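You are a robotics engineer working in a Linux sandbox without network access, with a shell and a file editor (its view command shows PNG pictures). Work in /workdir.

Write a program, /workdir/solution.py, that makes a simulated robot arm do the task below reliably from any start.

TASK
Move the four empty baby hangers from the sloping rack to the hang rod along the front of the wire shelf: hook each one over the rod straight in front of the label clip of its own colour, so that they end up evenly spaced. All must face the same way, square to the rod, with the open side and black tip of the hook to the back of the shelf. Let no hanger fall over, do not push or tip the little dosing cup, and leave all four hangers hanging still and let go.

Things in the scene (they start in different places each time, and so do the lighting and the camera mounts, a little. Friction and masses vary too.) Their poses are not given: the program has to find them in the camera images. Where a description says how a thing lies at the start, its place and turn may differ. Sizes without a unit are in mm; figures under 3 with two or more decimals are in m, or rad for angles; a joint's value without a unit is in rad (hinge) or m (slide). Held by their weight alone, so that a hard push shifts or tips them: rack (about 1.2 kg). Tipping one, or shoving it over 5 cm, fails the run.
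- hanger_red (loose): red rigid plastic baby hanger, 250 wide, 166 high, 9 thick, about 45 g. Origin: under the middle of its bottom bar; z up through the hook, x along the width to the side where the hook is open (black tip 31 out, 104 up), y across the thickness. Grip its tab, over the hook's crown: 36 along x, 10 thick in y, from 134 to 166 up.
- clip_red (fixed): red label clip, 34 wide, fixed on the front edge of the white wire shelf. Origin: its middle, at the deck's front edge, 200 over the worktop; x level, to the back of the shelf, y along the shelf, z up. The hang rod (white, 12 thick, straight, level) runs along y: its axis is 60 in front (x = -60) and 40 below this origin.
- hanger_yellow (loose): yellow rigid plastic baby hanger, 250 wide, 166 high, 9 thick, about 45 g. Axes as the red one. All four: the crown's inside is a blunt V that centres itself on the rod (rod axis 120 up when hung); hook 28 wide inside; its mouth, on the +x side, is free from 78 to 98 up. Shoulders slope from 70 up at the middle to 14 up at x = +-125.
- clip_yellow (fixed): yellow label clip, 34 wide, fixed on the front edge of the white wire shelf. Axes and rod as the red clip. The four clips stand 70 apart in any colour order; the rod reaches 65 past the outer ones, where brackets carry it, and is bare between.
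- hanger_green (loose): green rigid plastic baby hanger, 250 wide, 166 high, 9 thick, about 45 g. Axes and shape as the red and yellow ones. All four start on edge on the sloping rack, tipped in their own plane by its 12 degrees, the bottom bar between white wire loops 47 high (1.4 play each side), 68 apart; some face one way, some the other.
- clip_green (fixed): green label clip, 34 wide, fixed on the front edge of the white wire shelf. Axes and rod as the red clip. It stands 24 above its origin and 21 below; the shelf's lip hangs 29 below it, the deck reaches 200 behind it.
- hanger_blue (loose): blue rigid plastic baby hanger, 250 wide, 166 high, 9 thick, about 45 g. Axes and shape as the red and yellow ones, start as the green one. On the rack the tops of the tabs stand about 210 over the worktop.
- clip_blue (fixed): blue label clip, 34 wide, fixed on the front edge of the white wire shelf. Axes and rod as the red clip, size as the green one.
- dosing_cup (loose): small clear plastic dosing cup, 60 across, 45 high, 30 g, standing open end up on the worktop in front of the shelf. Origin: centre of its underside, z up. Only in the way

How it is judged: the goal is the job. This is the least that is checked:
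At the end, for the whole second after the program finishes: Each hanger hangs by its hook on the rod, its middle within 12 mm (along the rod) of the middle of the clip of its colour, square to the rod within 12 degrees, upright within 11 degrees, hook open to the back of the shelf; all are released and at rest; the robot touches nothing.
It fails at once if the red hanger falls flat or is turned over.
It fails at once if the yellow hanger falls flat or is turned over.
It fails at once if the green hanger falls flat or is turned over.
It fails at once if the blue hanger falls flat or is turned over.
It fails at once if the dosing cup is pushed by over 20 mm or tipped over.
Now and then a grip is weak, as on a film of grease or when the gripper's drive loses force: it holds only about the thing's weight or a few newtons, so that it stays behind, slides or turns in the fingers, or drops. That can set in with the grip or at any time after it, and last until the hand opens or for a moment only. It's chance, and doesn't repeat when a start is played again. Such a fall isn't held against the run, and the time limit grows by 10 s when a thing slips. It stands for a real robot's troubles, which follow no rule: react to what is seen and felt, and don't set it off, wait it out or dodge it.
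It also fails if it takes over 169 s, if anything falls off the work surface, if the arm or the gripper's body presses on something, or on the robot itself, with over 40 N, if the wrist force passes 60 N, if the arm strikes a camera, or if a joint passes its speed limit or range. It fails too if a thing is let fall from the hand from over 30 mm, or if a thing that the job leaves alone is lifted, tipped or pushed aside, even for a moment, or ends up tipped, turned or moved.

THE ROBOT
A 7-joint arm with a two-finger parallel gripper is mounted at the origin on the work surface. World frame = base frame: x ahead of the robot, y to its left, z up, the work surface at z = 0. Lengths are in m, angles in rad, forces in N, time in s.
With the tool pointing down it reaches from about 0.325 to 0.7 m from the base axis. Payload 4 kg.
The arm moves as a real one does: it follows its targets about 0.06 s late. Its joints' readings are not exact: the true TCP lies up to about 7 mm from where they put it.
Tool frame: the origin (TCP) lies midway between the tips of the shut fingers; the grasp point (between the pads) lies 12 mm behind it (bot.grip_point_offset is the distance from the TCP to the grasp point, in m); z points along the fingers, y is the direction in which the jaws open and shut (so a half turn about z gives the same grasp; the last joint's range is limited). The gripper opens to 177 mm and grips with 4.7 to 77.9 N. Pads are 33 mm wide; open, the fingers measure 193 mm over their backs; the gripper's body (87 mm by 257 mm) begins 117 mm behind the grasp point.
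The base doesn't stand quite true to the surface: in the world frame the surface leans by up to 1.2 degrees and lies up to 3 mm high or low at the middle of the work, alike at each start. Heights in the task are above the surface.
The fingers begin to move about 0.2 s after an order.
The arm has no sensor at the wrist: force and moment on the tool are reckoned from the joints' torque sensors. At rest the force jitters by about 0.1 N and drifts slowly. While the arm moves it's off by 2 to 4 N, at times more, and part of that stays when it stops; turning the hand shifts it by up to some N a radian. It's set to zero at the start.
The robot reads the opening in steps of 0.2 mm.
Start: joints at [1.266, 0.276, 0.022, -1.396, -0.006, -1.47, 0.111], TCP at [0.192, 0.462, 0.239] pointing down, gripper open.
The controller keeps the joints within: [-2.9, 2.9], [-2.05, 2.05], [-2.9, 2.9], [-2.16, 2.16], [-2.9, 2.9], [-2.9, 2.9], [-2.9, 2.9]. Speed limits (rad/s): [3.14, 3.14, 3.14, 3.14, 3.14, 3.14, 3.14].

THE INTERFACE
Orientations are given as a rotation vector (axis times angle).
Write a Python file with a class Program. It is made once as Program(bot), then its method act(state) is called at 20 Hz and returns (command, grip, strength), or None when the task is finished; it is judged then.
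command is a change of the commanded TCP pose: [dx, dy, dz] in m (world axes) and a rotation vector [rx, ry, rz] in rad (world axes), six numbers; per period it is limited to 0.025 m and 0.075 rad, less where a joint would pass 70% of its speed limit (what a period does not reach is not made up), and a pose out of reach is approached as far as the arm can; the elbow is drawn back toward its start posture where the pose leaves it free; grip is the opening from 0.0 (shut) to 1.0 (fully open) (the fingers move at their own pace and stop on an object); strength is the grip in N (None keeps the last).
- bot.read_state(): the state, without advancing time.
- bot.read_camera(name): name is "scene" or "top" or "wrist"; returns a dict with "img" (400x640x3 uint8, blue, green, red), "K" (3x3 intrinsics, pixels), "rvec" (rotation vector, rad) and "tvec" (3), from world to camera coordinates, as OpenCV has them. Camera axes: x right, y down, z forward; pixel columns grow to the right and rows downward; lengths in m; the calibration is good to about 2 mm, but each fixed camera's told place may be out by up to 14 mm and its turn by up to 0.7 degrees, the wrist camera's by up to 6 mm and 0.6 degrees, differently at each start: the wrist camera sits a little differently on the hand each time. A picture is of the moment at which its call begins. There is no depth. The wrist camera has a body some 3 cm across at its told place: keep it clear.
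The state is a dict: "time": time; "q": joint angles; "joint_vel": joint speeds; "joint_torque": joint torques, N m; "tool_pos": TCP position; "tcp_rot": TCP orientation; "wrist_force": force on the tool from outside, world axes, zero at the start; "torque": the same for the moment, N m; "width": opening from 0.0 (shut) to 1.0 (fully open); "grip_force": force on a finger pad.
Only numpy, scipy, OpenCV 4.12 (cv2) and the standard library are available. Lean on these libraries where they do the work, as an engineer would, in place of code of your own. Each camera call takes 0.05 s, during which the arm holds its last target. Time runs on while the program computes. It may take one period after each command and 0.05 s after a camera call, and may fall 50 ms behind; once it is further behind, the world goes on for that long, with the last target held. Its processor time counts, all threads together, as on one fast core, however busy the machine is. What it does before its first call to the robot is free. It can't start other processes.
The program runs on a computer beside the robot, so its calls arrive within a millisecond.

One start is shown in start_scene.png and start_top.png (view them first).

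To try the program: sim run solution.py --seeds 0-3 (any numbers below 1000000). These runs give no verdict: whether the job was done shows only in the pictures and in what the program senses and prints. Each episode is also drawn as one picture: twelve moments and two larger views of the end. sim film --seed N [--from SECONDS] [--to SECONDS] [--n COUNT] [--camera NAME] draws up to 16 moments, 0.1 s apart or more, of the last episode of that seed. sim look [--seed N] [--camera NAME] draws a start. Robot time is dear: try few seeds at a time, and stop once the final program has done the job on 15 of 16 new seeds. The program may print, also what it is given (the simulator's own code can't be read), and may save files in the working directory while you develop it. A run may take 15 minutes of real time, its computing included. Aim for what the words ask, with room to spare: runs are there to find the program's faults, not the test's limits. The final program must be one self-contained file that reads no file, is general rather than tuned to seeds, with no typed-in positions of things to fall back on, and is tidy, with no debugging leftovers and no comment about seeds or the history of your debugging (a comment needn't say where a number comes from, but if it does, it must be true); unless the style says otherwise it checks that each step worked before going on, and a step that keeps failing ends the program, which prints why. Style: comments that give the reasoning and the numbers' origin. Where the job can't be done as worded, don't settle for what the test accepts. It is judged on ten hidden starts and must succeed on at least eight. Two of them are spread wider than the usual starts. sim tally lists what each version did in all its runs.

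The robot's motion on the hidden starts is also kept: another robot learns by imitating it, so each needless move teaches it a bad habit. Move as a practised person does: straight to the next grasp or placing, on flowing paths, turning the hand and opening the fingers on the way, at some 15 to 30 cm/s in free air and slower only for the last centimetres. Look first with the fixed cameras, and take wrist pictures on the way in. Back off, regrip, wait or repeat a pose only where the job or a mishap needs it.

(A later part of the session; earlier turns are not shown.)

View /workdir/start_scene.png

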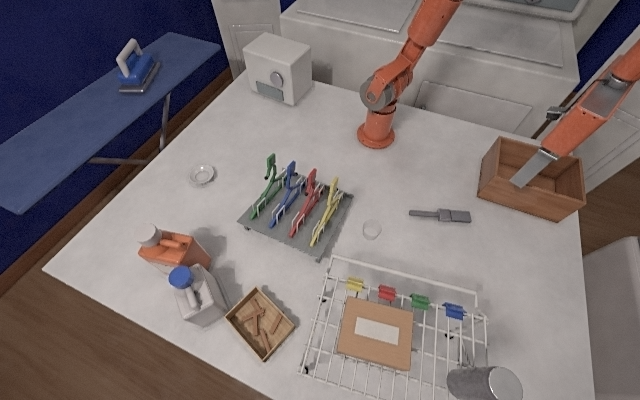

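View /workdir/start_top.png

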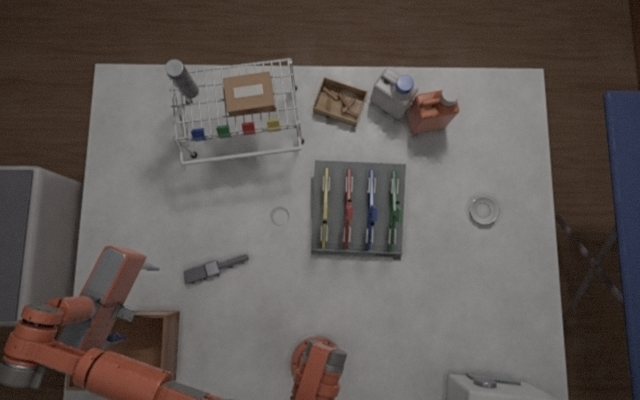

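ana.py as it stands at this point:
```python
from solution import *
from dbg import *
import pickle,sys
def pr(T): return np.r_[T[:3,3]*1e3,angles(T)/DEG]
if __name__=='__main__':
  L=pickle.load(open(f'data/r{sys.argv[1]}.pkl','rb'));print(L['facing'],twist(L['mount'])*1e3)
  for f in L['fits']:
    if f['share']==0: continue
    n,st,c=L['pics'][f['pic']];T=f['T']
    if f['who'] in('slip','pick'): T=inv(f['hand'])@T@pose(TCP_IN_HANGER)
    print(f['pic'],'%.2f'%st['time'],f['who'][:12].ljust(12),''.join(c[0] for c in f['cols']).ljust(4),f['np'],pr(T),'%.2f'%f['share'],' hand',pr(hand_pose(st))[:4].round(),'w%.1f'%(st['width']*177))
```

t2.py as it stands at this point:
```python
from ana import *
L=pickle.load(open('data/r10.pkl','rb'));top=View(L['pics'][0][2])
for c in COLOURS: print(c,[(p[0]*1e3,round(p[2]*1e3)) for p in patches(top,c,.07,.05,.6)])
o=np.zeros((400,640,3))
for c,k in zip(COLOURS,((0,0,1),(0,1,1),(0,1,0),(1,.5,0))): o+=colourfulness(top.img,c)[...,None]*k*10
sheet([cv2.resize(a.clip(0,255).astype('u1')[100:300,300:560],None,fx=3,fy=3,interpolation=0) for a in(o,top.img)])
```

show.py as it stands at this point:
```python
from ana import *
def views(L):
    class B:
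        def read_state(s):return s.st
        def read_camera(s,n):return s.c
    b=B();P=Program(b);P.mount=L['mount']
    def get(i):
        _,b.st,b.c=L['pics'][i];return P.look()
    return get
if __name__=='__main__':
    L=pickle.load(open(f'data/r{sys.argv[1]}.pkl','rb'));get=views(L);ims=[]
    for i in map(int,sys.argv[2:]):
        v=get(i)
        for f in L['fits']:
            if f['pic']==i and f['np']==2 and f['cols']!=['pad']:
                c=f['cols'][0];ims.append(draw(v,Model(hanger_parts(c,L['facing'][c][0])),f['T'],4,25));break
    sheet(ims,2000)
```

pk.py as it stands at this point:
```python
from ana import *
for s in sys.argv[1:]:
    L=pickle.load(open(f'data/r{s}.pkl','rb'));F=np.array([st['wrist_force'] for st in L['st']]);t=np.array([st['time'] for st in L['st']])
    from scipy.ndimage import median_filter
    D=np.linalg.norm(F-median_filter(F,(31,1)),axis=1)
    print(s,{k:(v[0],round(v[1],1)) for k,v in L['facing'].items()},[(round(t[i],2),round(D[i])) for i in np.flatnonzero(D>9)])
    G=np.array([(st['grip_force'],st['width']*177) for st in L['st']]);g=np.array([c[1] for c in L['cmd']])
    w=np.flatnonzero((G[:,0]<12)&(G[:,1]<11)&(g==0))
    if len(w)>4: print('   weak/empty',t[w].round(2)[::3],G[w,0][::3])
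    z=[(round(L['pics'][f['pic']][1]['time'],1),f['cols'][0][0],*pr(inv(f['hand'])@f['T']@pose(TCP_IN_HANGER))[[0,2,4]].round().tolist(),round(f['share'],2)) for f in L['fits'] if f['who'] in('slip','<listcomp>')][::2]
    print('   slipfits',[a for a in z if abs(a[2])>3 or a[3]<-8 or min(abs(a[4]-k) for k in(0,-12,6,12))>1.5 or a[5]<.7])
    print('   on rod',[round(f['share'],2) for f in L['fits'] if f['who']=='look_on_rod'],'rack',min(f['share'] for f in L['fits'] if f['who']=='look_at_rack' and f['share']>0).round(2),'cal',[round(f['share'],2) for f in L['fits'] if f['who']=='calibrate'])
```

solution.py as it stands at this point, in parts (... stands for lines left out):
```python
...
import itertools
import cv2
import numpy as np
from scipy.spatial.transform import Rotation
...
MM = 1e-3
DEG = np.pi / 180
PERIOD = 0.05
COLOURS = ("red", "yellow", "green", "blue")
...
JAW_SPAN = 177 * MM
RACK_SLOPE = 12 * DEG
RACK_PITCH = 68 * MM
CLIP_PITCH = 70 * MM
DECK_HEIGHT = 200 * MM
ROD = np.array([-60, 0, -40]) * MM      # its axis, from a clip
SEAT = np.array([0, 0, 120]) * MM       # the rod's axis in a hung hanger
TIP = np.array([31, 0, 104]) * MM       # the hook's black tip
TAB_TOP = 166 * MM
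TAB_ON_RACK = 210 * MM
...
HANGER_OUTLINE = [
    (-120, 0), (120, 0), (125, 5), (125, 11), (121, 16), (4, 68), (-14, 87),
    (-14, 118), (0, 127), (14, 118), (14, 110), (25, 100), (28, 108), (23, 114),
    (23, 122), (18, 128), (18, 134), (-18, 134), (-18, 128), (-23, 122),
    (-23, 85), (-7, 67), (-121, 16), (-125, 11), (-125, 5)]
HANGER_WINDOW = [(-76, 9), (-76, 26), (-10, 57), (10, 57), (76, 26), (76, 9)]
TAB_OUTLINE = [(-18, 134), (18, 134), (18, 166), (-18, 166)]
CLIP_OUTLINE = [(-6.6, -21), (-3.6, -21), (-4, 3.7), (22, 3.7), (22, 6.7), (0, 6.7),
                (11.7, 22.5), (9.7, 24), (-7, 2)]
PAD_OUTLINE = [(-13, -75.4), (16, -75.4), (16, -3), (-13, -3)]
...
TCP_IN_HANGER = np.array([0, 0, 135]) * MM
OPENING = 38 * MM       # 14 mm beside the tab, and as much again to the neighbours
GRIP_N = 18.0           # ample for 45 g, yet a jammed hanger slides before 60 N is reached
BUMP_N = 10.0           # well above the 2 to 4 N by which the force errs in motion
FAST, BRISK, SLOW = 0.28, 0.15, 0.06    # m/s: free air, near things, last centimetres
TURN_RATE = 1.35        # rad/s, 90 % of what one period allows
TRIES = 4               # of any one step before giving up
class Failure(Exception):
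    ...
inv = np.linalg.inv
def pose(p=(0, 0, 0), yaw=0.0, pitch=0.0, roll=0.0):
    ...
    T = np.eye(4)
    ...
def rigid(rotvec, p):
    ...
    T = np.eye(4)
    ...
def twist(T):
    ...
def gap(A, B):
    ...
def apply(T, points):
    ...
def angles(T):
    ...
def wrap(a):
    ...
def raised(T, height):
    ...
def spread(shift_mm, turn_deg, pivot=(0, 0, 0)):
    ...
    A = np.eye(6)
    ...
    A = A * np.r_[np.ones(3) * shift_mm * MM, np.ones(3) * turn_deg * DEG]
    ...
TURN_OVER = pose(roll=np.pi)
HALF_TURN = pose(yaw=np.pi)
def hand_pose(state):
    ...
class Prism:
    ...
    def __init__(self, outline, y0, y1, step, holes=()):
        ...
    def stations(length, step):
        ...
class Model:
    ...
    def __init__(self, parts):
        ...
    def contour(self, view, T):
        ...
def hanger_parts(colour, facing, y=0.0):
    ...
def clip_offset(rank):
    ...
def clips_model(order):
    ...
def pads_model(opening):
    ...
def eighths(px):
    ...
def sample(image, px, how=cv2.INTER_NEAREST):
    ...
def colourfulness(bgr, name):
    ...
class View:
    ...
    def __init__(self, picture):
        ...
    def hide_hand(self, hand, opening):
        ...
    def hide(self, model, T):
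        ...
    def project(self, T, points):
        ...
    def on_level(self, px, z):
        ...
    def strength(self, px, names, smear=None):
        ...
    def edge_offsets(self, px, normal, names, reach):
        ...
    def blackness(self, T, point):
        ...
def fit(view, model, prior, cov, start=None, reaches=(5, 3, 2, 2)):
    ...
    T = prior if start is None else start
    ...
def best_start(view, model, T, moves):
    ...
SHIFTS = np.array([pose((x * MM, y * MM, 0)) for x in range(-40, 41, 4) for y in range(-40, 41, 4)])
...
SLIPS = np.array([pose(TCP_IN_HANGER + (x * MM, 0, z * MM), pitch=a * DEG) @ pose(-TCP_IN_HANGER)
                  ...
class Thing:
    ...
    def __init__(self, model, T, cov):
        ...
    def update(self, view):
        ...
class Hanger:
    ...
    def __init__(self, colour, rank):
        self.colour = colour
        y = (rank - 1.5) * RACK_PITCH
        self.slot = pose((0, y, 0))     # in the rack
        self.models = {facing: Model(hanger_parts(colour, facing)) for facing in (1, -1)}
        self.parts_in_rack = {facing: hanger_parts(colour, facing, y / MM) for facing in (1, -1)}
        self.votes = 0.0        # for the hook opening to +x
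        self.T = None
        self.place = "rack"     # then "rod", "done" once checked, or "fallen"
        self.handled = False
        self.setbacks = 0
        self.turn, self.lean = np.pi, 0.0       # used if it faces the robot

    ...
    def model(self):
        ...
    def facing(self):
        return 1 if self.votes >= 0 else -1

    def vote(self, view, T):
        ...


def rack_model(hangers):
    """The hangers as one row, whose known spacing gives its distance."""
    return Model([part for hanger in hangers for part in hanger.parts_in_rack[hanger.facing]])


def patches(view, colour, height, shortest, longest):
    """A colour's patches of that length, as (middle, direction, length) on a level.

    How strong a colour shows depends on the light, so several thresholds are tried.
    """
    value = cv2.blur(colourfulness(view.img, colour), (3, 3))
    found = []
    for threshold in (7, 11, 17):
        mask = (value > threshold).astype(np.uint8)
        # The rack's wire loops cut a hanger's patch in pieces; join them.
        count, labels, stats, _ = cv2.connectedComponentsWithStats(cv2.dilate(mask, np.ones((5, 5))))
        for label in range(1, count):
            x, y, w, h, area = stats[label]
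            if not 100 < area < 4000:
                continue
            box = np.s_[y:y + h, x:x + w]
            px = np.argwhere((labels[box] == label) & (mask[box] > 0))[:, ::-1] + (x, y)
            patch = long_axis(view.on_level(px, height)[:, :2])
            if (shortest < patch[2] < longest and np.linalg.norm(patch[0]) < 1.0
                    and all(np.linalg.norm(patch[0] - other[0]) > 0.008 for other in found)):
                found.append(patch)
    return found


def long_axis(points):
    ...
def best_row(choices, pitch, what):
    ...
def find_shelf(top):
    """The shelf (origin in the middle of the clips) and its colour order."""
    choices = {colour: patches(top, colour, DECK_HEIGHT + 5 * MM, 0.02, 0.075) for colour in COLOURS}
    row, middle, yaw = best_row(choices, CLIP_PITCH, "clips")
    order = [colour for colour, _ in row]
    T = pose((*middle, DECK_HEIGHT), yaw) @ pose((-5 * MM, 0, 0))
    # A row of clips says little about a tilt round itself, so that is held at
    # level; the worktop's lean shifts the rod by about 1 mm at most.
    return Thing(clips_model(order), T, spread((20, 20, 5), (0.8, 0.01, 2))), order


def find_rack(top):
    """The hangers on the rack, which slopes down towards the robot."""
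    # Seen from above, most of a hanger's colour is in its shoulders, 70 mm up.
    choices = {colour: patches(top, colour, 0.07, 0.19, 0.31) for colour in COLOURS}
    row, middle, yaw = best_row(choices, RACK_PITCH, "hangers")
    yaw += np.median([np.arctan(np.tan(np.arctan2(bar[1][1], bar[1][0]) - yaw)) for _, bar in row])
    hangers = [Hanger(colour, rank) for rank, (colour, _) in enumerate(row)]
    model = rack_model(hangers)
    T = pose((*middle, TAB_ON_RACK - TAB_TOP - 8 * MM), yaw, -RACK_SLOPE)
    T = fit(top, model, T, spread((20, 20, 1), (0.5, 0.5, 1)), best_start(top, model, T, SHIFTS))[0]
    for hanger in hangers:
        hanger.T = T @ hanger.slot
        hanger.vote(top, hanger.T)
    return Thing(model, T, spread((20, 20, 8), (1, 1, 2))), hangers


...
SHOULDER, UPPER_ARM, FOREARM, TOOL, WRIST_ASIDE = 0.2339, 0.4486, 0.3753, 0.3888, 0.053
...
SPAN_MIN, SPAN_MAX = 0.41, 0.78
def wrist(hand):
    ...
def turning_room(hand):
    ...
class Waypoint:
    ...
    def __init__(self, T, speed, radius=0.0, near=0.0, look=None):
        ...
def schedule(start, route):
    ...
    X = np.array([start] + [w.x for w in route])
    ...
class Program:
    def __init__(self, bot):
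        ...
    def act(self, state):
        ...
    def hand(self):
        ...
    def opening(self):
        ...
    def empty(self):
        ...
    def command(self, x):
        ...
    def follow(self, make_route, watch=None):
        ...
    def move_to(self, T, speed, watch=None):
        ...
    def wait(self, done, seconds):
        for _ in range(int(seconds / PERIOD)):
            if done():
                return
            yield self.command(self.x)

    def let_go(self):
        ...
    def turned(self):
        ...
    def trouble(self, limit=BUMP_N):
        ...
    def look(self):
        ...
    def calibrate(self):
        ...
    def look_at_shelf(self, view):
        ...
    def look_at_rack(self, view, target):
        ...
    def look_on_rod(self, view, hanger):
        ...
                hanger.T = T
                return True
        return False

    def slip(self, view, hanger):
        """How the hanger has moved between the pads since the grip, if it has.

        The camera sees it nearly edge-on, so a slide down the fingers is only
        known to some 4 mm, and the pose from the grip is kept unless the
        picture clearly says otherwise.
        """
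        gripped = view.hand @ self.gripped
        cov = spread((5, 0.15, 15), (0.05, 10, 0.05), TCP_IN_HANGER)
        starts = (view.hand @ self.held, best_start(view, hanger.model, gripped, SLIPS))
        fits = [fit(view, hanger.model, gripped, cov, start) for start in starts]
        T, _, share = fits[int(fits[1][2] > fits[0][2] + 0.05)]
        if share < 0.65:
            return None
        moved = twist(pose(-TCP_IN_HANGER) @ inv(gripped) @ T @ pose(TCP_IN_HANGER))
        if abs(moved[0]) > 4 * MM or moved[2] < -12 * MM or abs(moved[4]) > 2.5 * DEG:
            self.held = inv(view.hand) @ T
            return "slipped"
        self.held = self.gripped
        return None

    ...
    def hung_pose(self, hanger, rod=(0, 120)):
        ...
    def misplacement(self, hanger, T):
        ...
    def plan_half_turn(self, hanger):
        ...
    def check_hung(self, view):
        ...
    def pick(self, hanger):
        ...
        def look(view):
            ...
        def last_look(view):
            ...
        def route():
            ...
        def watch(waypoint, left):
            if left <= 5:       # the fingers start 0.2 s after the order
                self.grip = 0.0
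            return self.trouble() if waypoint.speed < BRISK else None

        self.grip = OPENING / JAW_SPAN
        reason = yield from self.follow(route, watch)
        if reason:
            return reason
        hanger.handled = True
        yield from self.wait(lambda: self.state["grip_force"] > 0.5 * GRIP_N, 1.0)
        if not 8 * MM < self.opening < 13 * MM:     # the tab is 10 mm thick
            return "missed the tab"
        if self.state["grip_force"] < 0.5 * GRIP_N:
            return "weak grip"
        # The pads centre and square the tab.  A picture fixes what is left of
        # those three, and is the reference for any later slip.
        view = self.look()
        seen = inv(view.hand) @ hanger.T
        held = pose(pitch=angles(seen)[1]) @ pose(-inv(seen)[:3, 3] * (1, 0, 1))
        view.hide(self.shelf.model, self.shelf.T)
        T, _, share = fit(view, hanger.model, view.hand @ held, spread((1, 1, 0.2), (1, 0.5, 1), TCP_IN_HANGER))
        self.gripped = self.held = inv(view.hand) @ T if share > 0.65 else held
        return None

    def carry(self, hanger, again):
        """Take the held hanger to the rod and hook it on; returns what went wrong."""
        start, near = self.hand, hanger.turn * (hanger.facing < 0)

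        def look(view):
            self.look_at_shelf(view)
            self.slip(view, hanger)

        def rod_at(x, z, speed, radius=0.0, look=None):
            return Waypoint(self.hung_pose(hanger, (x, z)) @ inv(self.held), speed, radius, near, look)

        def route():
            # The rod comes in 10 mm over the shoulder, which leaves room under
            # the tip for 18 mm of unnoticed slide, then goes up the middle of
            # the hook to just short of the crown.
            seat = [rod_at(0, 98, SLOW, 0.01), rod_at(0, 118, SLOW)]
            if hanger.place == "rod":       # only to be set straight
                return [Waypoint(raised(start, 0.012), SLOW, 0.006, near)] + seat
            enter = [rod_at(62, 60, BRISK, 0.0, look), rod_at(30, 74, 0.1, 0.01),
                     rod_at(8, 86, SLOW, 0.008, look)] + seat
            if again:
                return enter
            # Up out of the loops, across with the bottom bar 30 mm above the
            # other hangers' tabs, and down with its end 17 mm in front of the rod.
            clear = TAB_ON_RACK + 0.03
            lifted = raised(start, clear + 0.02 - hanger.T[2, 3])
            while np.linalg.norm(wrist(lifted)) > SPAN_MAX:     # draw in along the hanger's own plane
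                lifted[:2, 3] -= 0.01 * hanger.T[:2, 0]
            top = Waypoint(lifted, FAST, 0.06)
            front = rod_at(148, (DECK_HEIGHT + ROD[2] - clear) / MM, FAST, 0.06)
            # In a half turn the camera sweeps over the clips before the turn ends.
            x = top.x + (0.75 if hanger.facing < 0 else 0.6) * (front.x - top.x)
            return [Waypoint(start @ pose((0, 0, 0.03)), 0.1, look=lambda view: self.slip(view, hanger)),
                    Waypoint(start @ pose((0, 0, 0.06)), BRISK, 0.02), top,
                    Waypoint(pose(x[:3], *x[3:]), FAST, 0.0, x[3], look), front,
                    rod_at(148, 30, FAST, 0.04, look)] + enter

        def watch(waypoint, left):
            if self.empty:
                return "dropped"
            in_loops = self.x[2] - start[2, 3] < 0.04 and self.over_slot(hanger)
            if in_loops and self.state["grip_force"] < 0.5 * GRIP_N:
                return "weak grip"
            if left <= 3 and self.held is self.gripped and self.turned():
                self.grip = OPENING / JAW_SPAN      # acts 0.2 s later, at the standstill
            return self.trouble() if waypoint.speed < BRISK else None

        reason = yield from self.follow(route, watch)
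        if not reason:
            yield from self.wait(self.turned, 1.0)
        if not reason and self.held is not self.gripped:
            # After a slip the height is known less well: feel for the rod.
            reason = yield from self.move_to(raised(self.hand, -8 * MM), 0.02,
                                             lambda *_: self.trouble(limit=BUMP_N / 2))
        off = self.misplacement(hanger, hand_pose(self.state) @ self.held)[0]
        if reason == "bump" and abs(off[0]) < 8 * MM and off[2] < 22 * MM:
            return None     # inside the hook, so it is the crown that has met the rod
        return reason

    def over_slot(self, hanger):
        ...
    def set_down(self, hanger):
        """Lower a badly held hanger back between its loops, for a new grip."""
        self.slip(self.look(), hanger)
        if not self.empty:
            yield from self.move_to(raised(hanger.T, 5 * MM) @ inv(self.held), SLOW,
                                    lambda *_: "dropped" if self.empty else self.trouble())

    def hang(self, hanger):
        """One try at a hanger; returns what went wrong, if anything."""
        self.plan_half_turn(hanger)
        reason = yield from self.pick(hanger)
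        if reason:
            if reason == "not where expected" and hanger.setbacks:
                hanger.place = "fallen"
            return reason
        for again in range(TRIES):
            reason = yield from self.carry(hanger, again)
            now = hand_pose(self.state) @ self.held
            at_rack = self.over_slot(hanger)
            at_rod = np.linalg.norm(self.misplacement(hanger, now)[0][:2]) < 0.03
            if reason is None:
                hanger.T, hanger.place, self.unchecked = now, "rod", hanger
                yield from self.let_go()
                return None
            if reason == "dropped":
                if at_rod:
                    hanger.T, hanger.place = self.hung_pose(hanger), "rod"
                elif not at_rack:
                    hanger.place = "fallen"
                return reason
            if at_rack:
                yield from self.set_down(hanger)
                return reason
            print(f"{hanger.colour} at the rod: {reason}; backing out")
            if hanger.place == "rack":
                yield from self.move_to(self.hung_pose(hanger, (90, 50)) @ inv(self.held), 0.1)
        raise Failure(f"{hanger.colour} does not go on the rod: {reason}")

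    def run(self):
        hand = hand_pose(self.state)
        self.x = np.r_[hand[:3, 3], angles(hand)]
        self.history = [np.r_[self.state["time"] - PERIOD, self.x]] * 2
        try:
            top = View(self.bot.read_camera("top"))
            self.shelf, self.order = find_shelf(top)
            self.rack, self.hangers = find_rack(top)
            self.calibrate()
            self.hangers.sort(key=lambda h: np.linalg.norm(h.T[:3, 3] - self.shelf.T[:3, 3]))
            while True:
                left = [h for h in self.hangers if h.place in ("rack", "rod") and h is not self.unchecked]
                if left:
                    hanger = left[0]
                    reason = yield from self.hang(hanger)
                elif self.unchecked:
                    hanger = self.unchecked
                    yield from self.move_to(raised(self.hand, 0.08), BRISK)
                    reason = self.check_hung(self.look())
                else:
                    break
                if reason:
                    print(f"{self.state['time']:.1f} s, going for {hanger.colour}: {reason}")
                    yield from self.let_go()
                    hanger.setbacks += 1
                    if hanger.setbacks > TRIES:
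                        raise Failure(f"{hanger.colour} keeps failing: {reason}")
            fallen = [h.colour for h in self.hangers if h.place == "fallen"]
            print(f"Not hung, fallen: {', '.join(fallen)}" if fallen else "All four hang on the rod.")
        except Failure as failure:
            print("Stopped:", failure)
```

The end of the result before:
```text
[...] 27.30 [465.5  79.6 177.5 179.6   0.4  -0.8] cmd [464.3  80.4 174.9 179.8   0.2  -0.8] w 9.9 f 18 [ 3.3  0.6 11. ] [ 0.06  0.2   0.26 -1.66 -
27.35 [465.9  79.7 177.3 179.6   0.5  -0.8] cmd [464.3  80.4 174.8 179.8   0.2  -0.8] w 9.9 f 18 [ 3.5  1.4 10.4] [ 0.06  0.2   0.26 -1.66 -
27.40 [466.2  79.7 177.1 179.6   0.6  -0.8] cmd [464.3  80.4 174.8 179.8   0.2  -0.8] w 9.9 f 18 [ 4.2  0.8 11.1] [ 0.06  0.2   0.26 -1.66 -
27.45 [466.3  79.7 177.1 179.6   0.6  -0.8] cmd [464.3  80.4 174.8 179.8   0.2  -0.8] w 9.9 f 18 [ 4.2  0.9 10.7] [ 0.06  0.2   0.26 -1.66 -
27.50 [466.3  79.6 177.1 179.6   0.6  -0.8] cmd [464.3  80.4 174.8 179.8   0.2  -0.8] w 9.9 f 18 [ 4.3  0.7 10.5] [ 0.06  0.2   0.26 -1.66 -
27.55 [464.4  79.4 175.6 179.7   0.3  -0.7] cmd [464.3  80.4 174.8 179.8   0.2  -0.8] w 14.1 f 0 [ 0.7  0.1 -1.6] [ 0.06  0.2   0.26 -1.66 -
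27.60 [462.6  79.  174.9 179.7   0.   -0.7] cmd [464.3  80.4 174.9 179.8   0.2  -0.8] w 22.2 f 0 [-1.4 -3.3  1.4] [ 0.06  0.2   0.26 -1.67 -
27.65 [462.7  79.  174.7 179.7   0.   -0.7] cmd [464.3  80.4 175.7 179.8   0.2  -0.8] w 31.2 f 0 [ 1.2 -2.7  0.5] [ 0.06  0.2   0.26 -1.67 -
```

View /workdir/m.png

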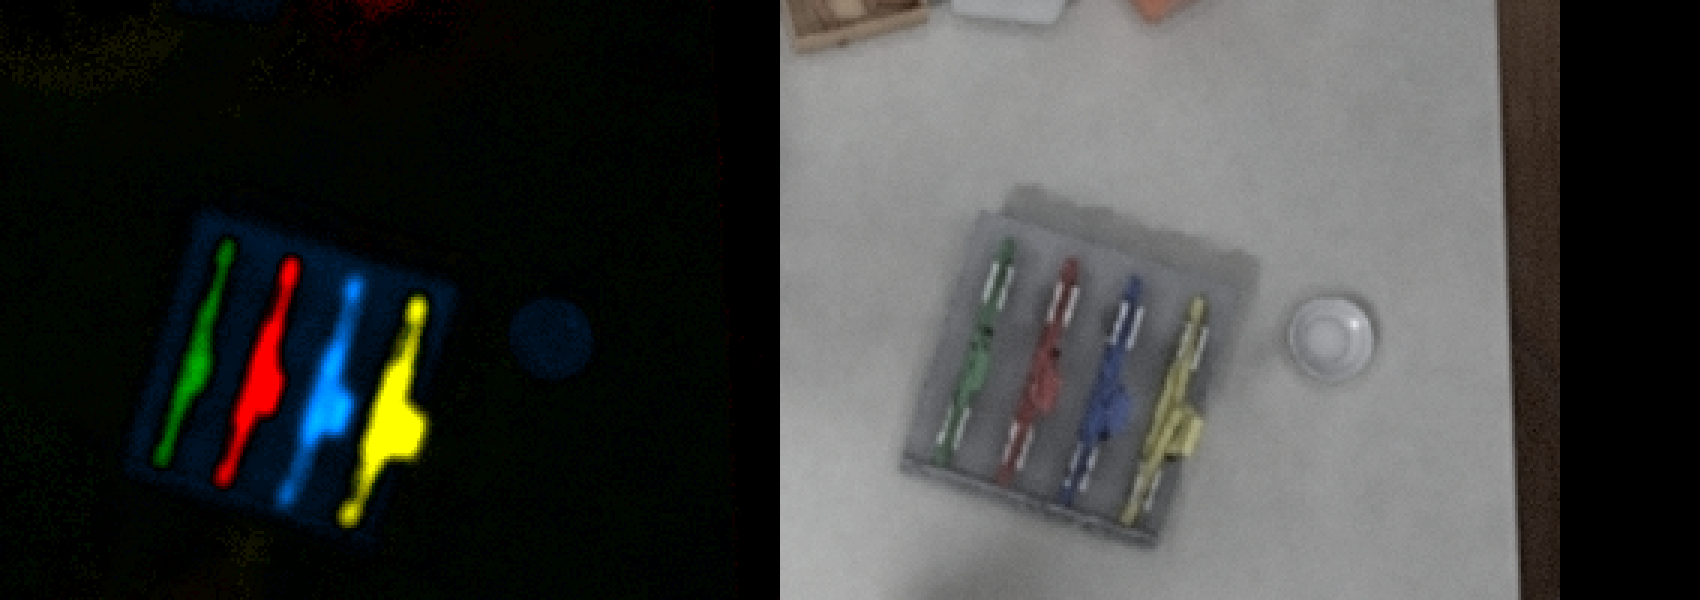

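```bash
cd /workdir; python3 - <<'E'
s=open('solution.py').read()
def rep(a,b):
    global s
    assert a in s,a
    s=s.replace(a,b)
rep("def patches(view, colour, height, shortest, longest):","def patches(view, colour, height, shortest, longest, thresholds):")
rep('''    found = []
    for threshold in (7, 11, 17):''','''    value = cv2.morphologyEx(value, cv2.MORPH_TOPHAT, np.ones((23, 23)))    # drop broad tints
    found = []
    for threshold in thresholds:''')
rep("0.02, 0.075) for","0.02, 0.075, (7, 11, 17)) for")
rep("0.19, 0.31) for","0.17, 0.31, (3, 5, 8, 13)) for")
a=s.index('        The camera sees it nearly edge-on');b=s.index('        """\n        gripped = ')
s=s[:a]+'''        The camera sees it nearly edge-on.  A turn shows to a degree, but a slide
        down the fingers only to some 10 mm, so the pose from the grip is kept
        unless the picture clearly says otherwise.  A slide is taken 6 mm short,
        since the way into the hook has more room on that side.
'''+s[b:]
rep('''            self.held = inv(view.hand) @ T
            return "slipped"''','''            self.held = inv(view.hand) @ T @ pose((0, 0, min(0, moved[2] + 6 * MM) - moved[2]))
            return "slipped"''')
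rep('''            # the hook to just short of the crown.
            seat = [rod_at(0, 98, SLOW, 0.01), rod_at(0, 118, SLOW)]''','''            # the hook to 3 mm short of the crown.  After a slip the rest of
            # that way is felt for.
            seat = [rod_at(0, 98, SLOW, 0.01), rod_at(0, 117 if self.held is self.gripped else 102, SLOW)]''')
rep('''            # After a slip the height is known less well: feel for the rod.
            reason = yield from self.move_to(raised(self.hand, -8 * MM), 0.02,
                                             lambda *_: self.trouble(limit=BUMP_N / 2))''','''            reason = yield from self.move_to(self.hung_pose(hanger, (0, 123)) @ inv(self.held), 0.025,
                                             lambda *_: self.trouble(limit=BUMP_N / 2))''')
rep('''        yield from self.wait(lambda: self.state["grip_force"] > 0.5 * GRIP_N, 1.0)
''','''        yield from self.wait(lambda: self.opening < 13 * MM and self.state["grip_force"] > 1, 1.0)
''')
rep('''        if self.state["grip_force"] < 0.5 * GRIP_N:
            return "weak grip"
        # The pads centre''','''        # The pads centre''')
rep('''if in_loops and self.state["grip_force"] < 0.5 * GRIP_N:''','''if in_loops and self.state["grip_force"] < 0.8 * GRIP_N:''')
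rep('''        self.slip(self.look(), hanger)
        if not self.empty:''','''        self.slip(self.look(), hanger)
        if not self.empty and (hand_pose(self.state) @ self.held)[2, 3] > hanger.T[2, 3] + 6 * MM:''')
rep('''            if reason == "not where expected" and hanger.setbacks:
                hanger.place = "fallen"''','''            hanger.misses += reason == "not where expected"
            if hanger.misses == 2:
                hanger.place = "fallen"''')
rep("        self.setbacks = 0\n","        self.setbacks = self.misses = 0\n")
rep('''    def run(self):''','''    def wait_until_still(self, hanger):
        """Until three pictures, each a quarter swing apart, show it in one place."""
        marks, seen = np.array([(-125, 0, 0), (125, 0, 0), (0, 0, 166)]) * MM, []
        for _ in range(50):
            view = self.look()
            self.look_on_rod(view, hanger)
            seen = seen[-2:] + [hanger.T]
            if len(seen) == 3 and np.ptp([view.project(T, marks) for T in seen], axis=0).max() < 1.0:
                return
            yield from self.wait(lambda: False, 0.1)
        print(f"{hanger.colour} is still swinging")

    def run(self):''')
rep('''                    reason = self.check_hung(self.look())''','''                    yield from self.wait_until_still(hanger)
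                    reason = self.check_hung(self.look())''')
rep("for _ in range(int(seconds / PERIOD)):","for _ in range(round(seconds / PERIOD)):")
open('solution.py','w').write(s)
E
mkdir -p looks; for s in $(seq 100 179); do f=$(sim look --seed $s --camera top | sed 's/picture: //'); mv $f looks/$s.png; done
cat > t2.py <<'E'
from ana import *
import glob,time
import solution as S
ob=S.best_row;errs=[]
base=pickle.load(open('data/seed5.pkl','rb'))['top']
P=[(f,dict(base,img=cv2.imread(f))) for f in sorted(glob.glob('looks/*.png'))]+[(f,pickle.load(open(f,'rb'))['top']) for f in glob.glob('data/seed*.pkl')]+[(f,pickle.load(open(f,'rb'))['pics'][0][2]) for f in glob.glob('data/r*.pkl')]
R=[];of=S.fit
def ff(*a,**k):
    r=of(*a,**k);errs.append(r[2]);return r
S.fit=ff
for f,c in P:
    t=time.process_time()
    try:
        top=View(c);sh,o=find_shelf(top);rk,H=find_rack(top);R.append(np.r_[pr(sh.T)[[0,1,3]],pr(rk.T)[[0,1,3]],errs[-1]*100,(time.process_time()-t)*1e3])
        if errs[-1]<.6: print(f,errs[-1])
    except Failure as e: print(f,e)
R=np.array(R);print(len(R),R.min(0),R.max(0),sep='\n')
E
python3 t2.py
```

```text
looks/116.png 0.5918727915194346
101
[ 502.8   88.9   -2.5  366.8 -384.1  -24.4   59.2  102.1]
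[690.8 359.6  18.  591.4 -91.2   2.3  92.6 133.1]
```

```bash
cd /workdir; cat > t2.py <<'E'
from show import *
import glob
for seed in (0,2,3,4,7,8,11):
    L=pickle.load(open(f'data/r{seed}.pkl','rb'));get=views(L);o=[]
    for f in L['fits']:
        if f['who'] in('look_at_rack','pick') and f['share']>.5:
            v=get(f['pic']);c=f['cols'][0];fc=L['facing'][c][0]
            o.append('%s%s%.1f/%.1f'%(c[0],'*' if f['who']=='pick' else ' ',v.blackness(f['T'],TIP*(fc,1,1)),v.blackness(f['T'],TIP*(-fc,1,1)))+('+' if fc>0 else '-'))
    print(seed,' | '.join(o))
for f in sorted(glob.glob('data/seed*.pkl')):
    d=pickle.load(open(f,'rb'));o=[]
    for fn in(find_shelf,find_rack):
        a=fn(View(d['top']))[0].T
        try: o.append((pr(fn(View(d['scene']))[0].T)-pr(a))[[0,1,3]])
        except Failure: o.append('fail')
    print(f,*o)
E
python3 t2.py
cat > inject.py <<'E'

_Q=Program
class Program(_Q):
    """faults: 1st hanger put 16 mm off; 2nd enters 22 mm too high once; 3rd let go in the hook"""
    n=0
    def carry(s,h,again):
        s.n+=1;s.mode={1:'off',3:'high',5:'drop'}.get(s.n);print('carry',s.n,h.colour,h.place,again,s.mode)
        r=yield from super().carry(h,again);s.mode=None
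        return r
    mode=None
    def hung_pose(s,h,rod=(0,120)):
        T=super().hung_pose(h,rod)
        if s.mode=='off': T=T@pose((0,.016,0))
        if s.mode=='high' and rod[0]>0 and rod[0]<100: T=raised(T,-.030)
        return T
    def act(s,st):
        r=super().act(st)
        if r and s.mode=='drop':
            h=[h for h in s.hangers if h.place=='rack'][0];off=s.misplacement(h,hand_pose(st)@s.held)[0]
            if abs(off[0])<.003 and off[2]<.016: s.t0=getattr(s,'t0',st['time'])
            if hasattr(s,'t0'): s.state=dict(st,width=0.)
        return r
    @property
    def empty(s): return (s.mode=='drop' and hasattr(s,'t0')) or s.opening<.007
E
cat solution.py devtail.py inject.py > dev.py; sim run dev.py --seeds 5; mv data/last.pkl data/r5.pkl
```

```text
0 r 1.0/0.0+ | r 0.5/0.0+ | r 0.6/0.0+ | r*0.8/0.0+ | g 0.6/0.0+ | g 0.8/0.0+ | g*1.0/0.0+ | y 0.0/0.0- | y 0.0/0.0- | y*0.0/0.0- | b 0.0/0.0- | b 0.0/0.0- | b*0.0/0.0-
2 b 1.0/0.0- | b 0.0/0.0- | b 0.0/0.0- | b*0.0/0.0- | r 0.8/0.0+ | r 1.0/0.0+ | r*1.0/0.0+ | g 1.0/0.0+ | g 1.0/0.0+ | g*1.0/0.0+ | y 0.0/0.0- | y 0.0/0.0- | y*0.0/0.0- | y 0.0/0.0- | y 0.0/0.0- | y*0.0/0.0-
3 r 0.8/0.0+ | r 1.0/0.0+ | r 1.0/0.0+ | r*1.0/0.0+ | g 1.0/0.0+ | g 1.0/0.0+ | g*1.0/0.0+ | b 0.0/0.0- | b 0.0/0.0- | b*0.0/0.0- | y 0.0/0.0- | y 0.0/0.0- | y*0.0/0.0-
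4 r 1.0/0.0+ | r 0.5/0.0+ | r 0.7/0.0+ | r*0.9/0.0+ | y 0.0/0.0- | y 0.0/0.0- | y*0.0/0.0- | g 1.0/0.0+ | g 1.0/0.0+ | g*1.0/0.0+ | b 0.0/0.0- | b 0.0/0.0- | b*0.0/0.0-
7 g 1.0/0.0+ | g 1.0/0.0+ | g 1.0/0.0+ | g*1.0/0.0+ | g 1.0/0.0+ | g 1.0/0.0+ | g*1.0/0.0+ | r 1.0/0.0+ | r 1.0/0.0+ | r*1.0/0.0+ | b 0.0/0.0- | b 0.0/0.0- | b*0.0/0.0- | b 0.0/0.0- | b 0.0/0.0- | b*0.0/0.0- | y 0.0/0.0- | y 0.0/0.0- | y*0.0/0.0-
8 r 1.0/0.0+ | r 0.9/0.0+ | r 0.8/0.0+ | r*1.0/0.0+ | g 1.0/0.0+ | g 1.0/0.0+ | g*1.0/0.0+ | b 0.0/0.0- | b 0.0/0.0- | b*0.0/0.0- | y 0.0/0.0- | y 0.0/0.0- | y*0.0/0.0-
11 r 1.0/0.0+ | r 1.0/0.0+ | r 1.0/0.0+ | r*1.0/0.0+ | g 1.0/0.0+ | g 1.0/0.0+ | g*1.0/0.0+ | y 0.0/0.0- | y 0.0/0.0- | y*0.0/0.0- | b 0.0/0.0- | b 0.0/0.0- | b*0.0/0.0-
data/seed0.pkl [-17.2  -1.6   0.3] fail
data/seed1.pkl [ 19.3 -20.    0.8] [ 18.4 -16.6   2.7]
data/seed10.pkl [ 1.1 10.   0.1] [-23.5   9.5  25.6]
data/seed11.pkl [11.9 -8.5 -0. ] [-16.6  -5.4  21.7]
data/seed2.pkl [-16.9   4.7   0.2] [-15.7  12.8   1.6]
data/seed3.pkl [ 2.4 13.   0.1] [-2.7 22.9 21. ]
data/seed4.pkl [0.5 1.6 1.8] [-19.6  -7.8  18.9]
data/seed5.pkl [-0.6  1.1  1.6] [-1.5 -4.6  8. ]
data/seed6.pkl [ 9.  10.7  0.4] [7.7 5.6 0.9]
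data/seed7.pkl [-2.8  8.4  0.2] [-33.5 -27.9  31.2]
data/seed8.pkl [11.2  3.9  0. ] [11.5  6.4  1. ]
data/seed9.pkl [-24.1   2.7   0.8] [-32.1   5.2  12.9]
seed 5: ran (50.38 s, 0.08 s of it while the program computed)
  peaks (forces smoothed over 0.04 s; joint_speed as a share of its limit): {'wrist_N': 37.1, 'joint_speed': 0.39}
  printed:
    carry 1 red rack 0 off
    red hangs 17 mm from its clip's middle, 0 deg off square
    10.6 s, going for yellow: red hangs askew
    red hangs 16 mm from its clip's middle, 0 deg off square
    carry 2 red rod 0 None
    red hangs 0 mm from its clip's middle, 1 deg off square
    carry 3 yellow rack 0 high
    yellow at the rod: bump; backing out
    carry 4 yellow rack 1 None
    yellow hangs 3 mm from its clip's middle, 0 deg off square
    carry 5 green rack 0 drop
    36.0 s, going for green: dropped
    green hangs 1 mm from its clip's middle, 0 deg off square
    37.5 s, going for green: hangs well after all
    carry 6 blue rack 0 None
    blue hangs 3 mm from its clip's middle, 0 deg off square
    All four hang on the rod.
seed 5 drawn, picture: /workdir/pics/film_27_5.png
1 run
```

```bash
cd /workdir; sed -i 's/        return 1 if self.votes >= 0 else -1/        # On the camera'"'"'s side the tip always shows, so no sign of it means the other side.\n        return 1 if self.votes > 0.3 else -1/' solution.py
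cat > t2.py <<'E'
from ana import *
L=pickle.load(open('data/r8.pkl','rb'));t=np.array([s['time'] for s in L['st']]);P=np.array([s['tool_pos'] for s in L['st']]);v=np.linalg.norm(np.diff(P,axis=0),axis=1)/np.diff(t)
im=np.full((900,1700,3),255,'u1')
def pl(x,y,c): cv2.polylines(im,[np.c_[x,y].astype(np.int32)],False,c,1,cv2.LINE_AA)
for k in(0,.1,.2,.3):pl([0,1700],[300-k*800]*2,(200,200,200))
pl(t[1:]*40,300-v*800,(0,0,0));pl(t*40,300-np.array([s['width'] for s in L['st']])*200,(255,0,0))
pl(450-P[:,1]*900,950-P[:,0]*1000,(0,0,200));pl(1300-P[:,1]*900,1000-P[:,2]*1500,(0,120,0))
cv2.imwrite('m.png',im)
L=pickle.load(open('data/r5.pkl','rb'))
print([(round(L['pics'][f['pic']][1]['time'],2),pr(f['T'])) for f in L['fits'] if f['who']=='look_on_rod'][-5:])
E
python3 t2.py; sim film --seed 4 --from 15 --to 19 --n 8 --camera top
```

View /workdir/m.png

View /workdir/pics/film_23_4.png

```text
[(37.28, array([509.2, 226.5,  38.1,   4.7,  -1.1,   0.9])), (48.53, array([ 496.3,  366.7,   45.5, -174.9,    1.5,   -0.4])), (48.68, array([ 496.5,  366.7,   45.4, -174.9,    1.6,   -0.3])), (48.83, array([ 496.7,  366.8,   45.3, -174.9,    1.6,   -0.4])), (48.88, array([ 496.4,  366.7,   45.2, -175. ,    1.5,   -0.4]))]
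picture: /workdir/pics/part_0_4.png
```

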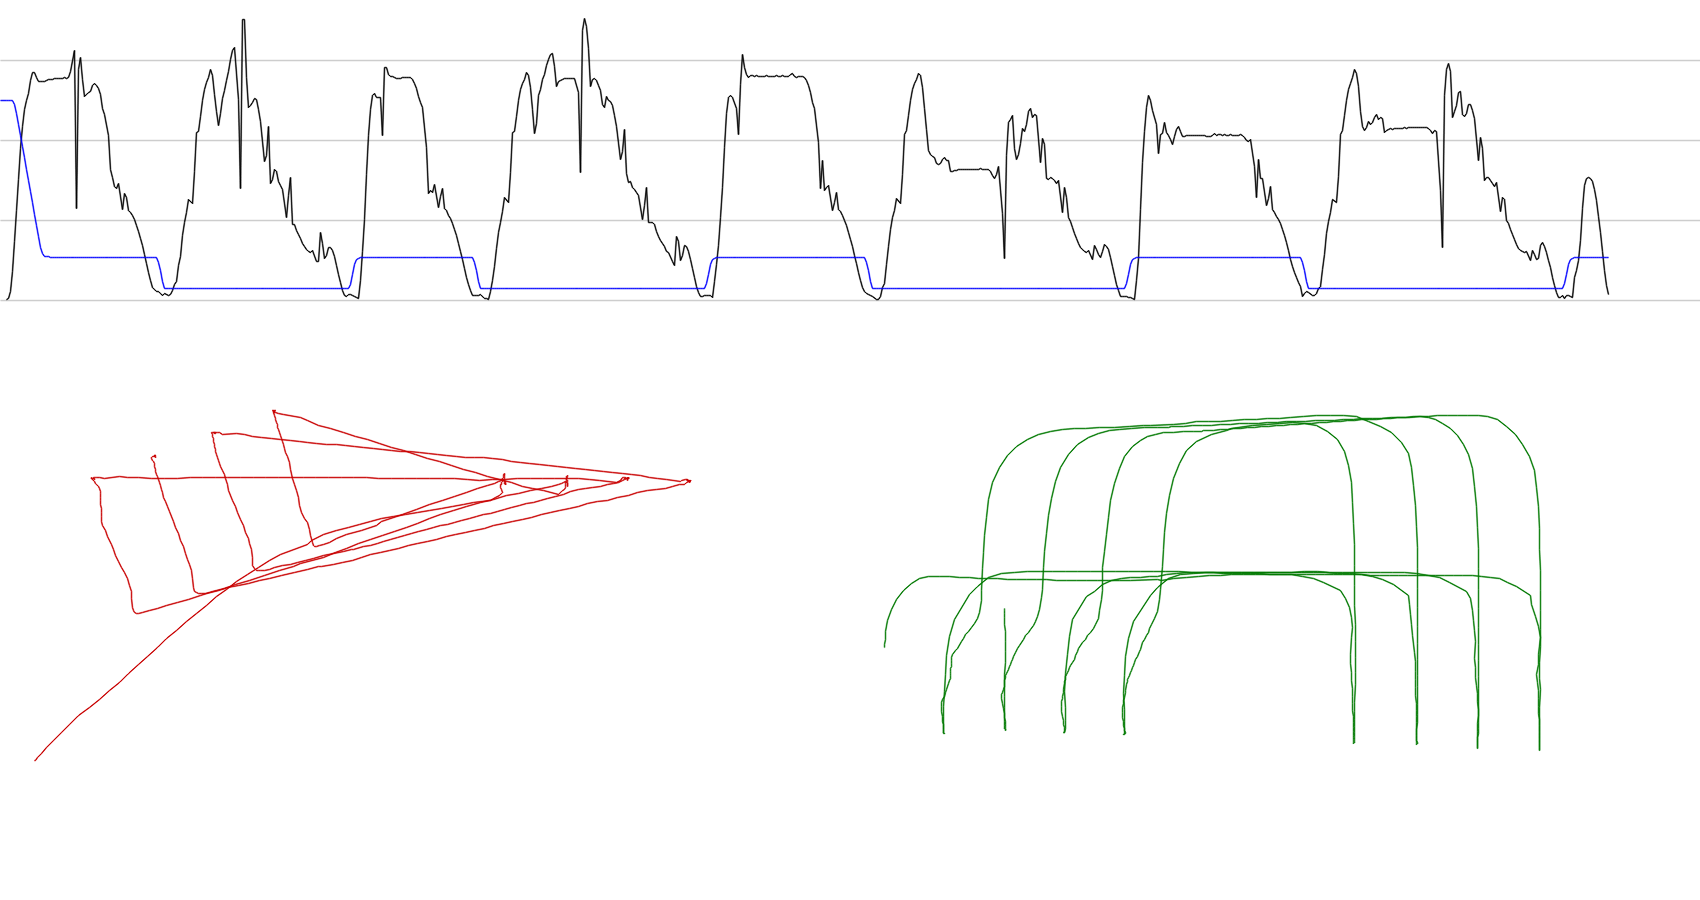

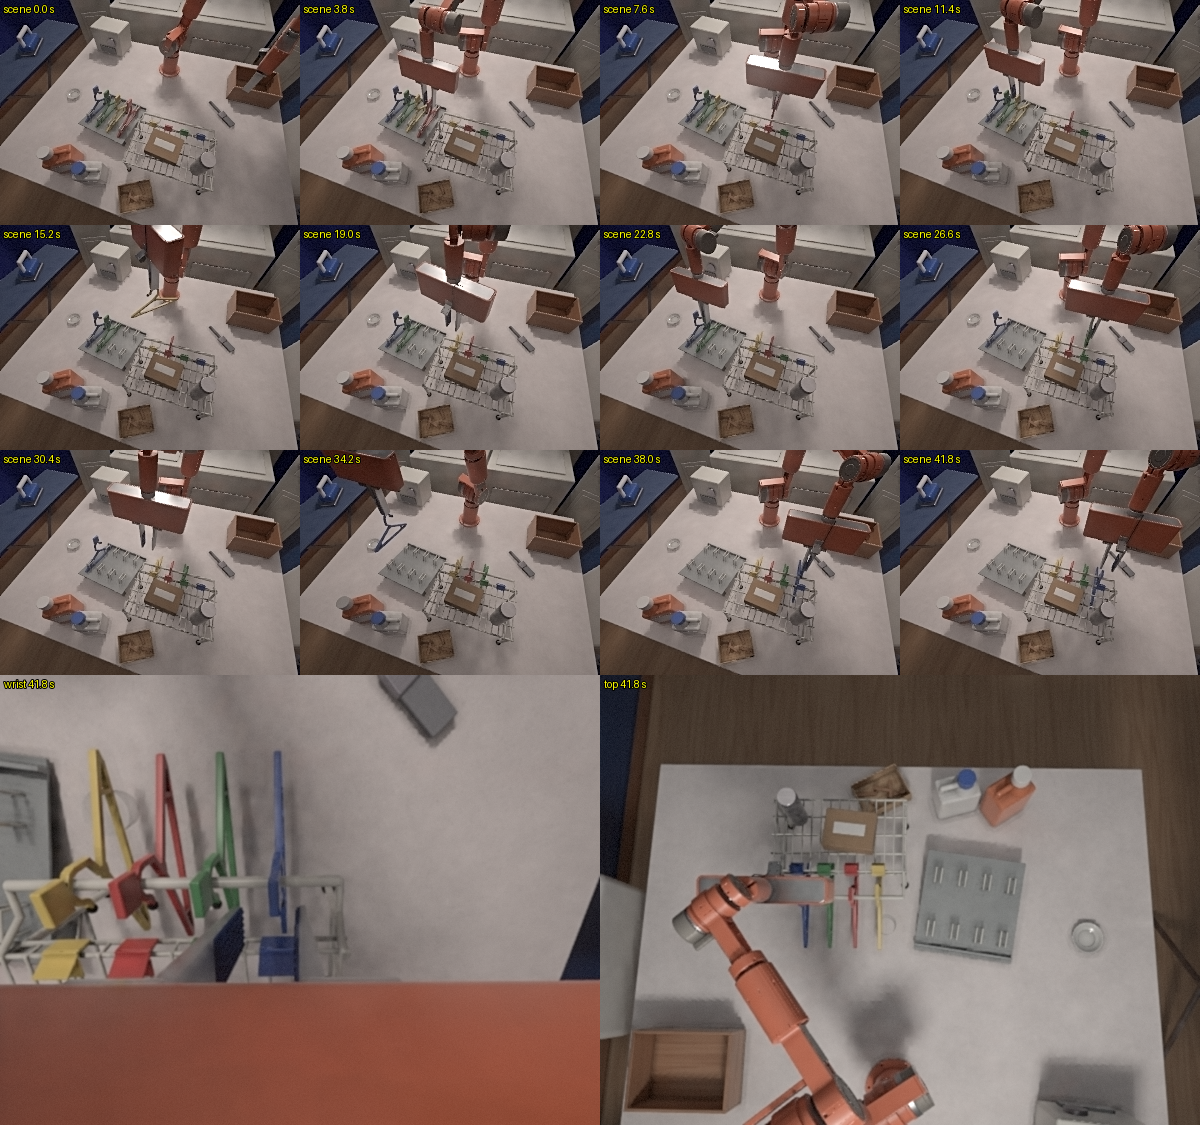

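```bash
cd /workdir; cat > cup.py <<'E'
from ana import *
ims=[]
for s in sys.argv[1:]:
    L=pickle.load(open(f'data/r{s}.pkl','rb'));sh=[f for f in L['fits'] if f['np']==4 and len(f['cols'])==4 and f['share']>.6][-1]
    a,b=View(L['pics'][0][2]),View(L['pics'][-2][2]);T=find_shelf(a)[0].T
    xs,ys=np.meshgrid(np.arange(20,-260,-.6),np.arange(200,-200,-.6),indexing='ij');P=np.stack([xs,ys,xs*0-155],-1)*MM
    for v in(a,b): ims.append(((sample(v.img,v.project(T,P),cv2.INTER_CUBIC)-60)*2).clip(0,255).astype('u1'))
    print(s,[(f['cols'][0],pr(f['T'])[4].round(1)) for f in L['fits'] if f['who']=='look_on_rod'])
sheet(ims,1340)
E
python3 cup.py 4 11 2 | sed 's/np.float64//g'
```

View /workdir/m.png

```text
4 [('red', (-0.7)), ('yellow', (-3.7)), ('green', (0.0)), ('blue', (0.7))]
11 [('red', (-0.6)), ('green', (-0.7)), ('yellow', (0.4)), ('blue', (2.2))]
2 [('blue', (-1.7)), ('red', (-1.5)), ('green', (-1.7)), ('yellow', (3.7))]
```

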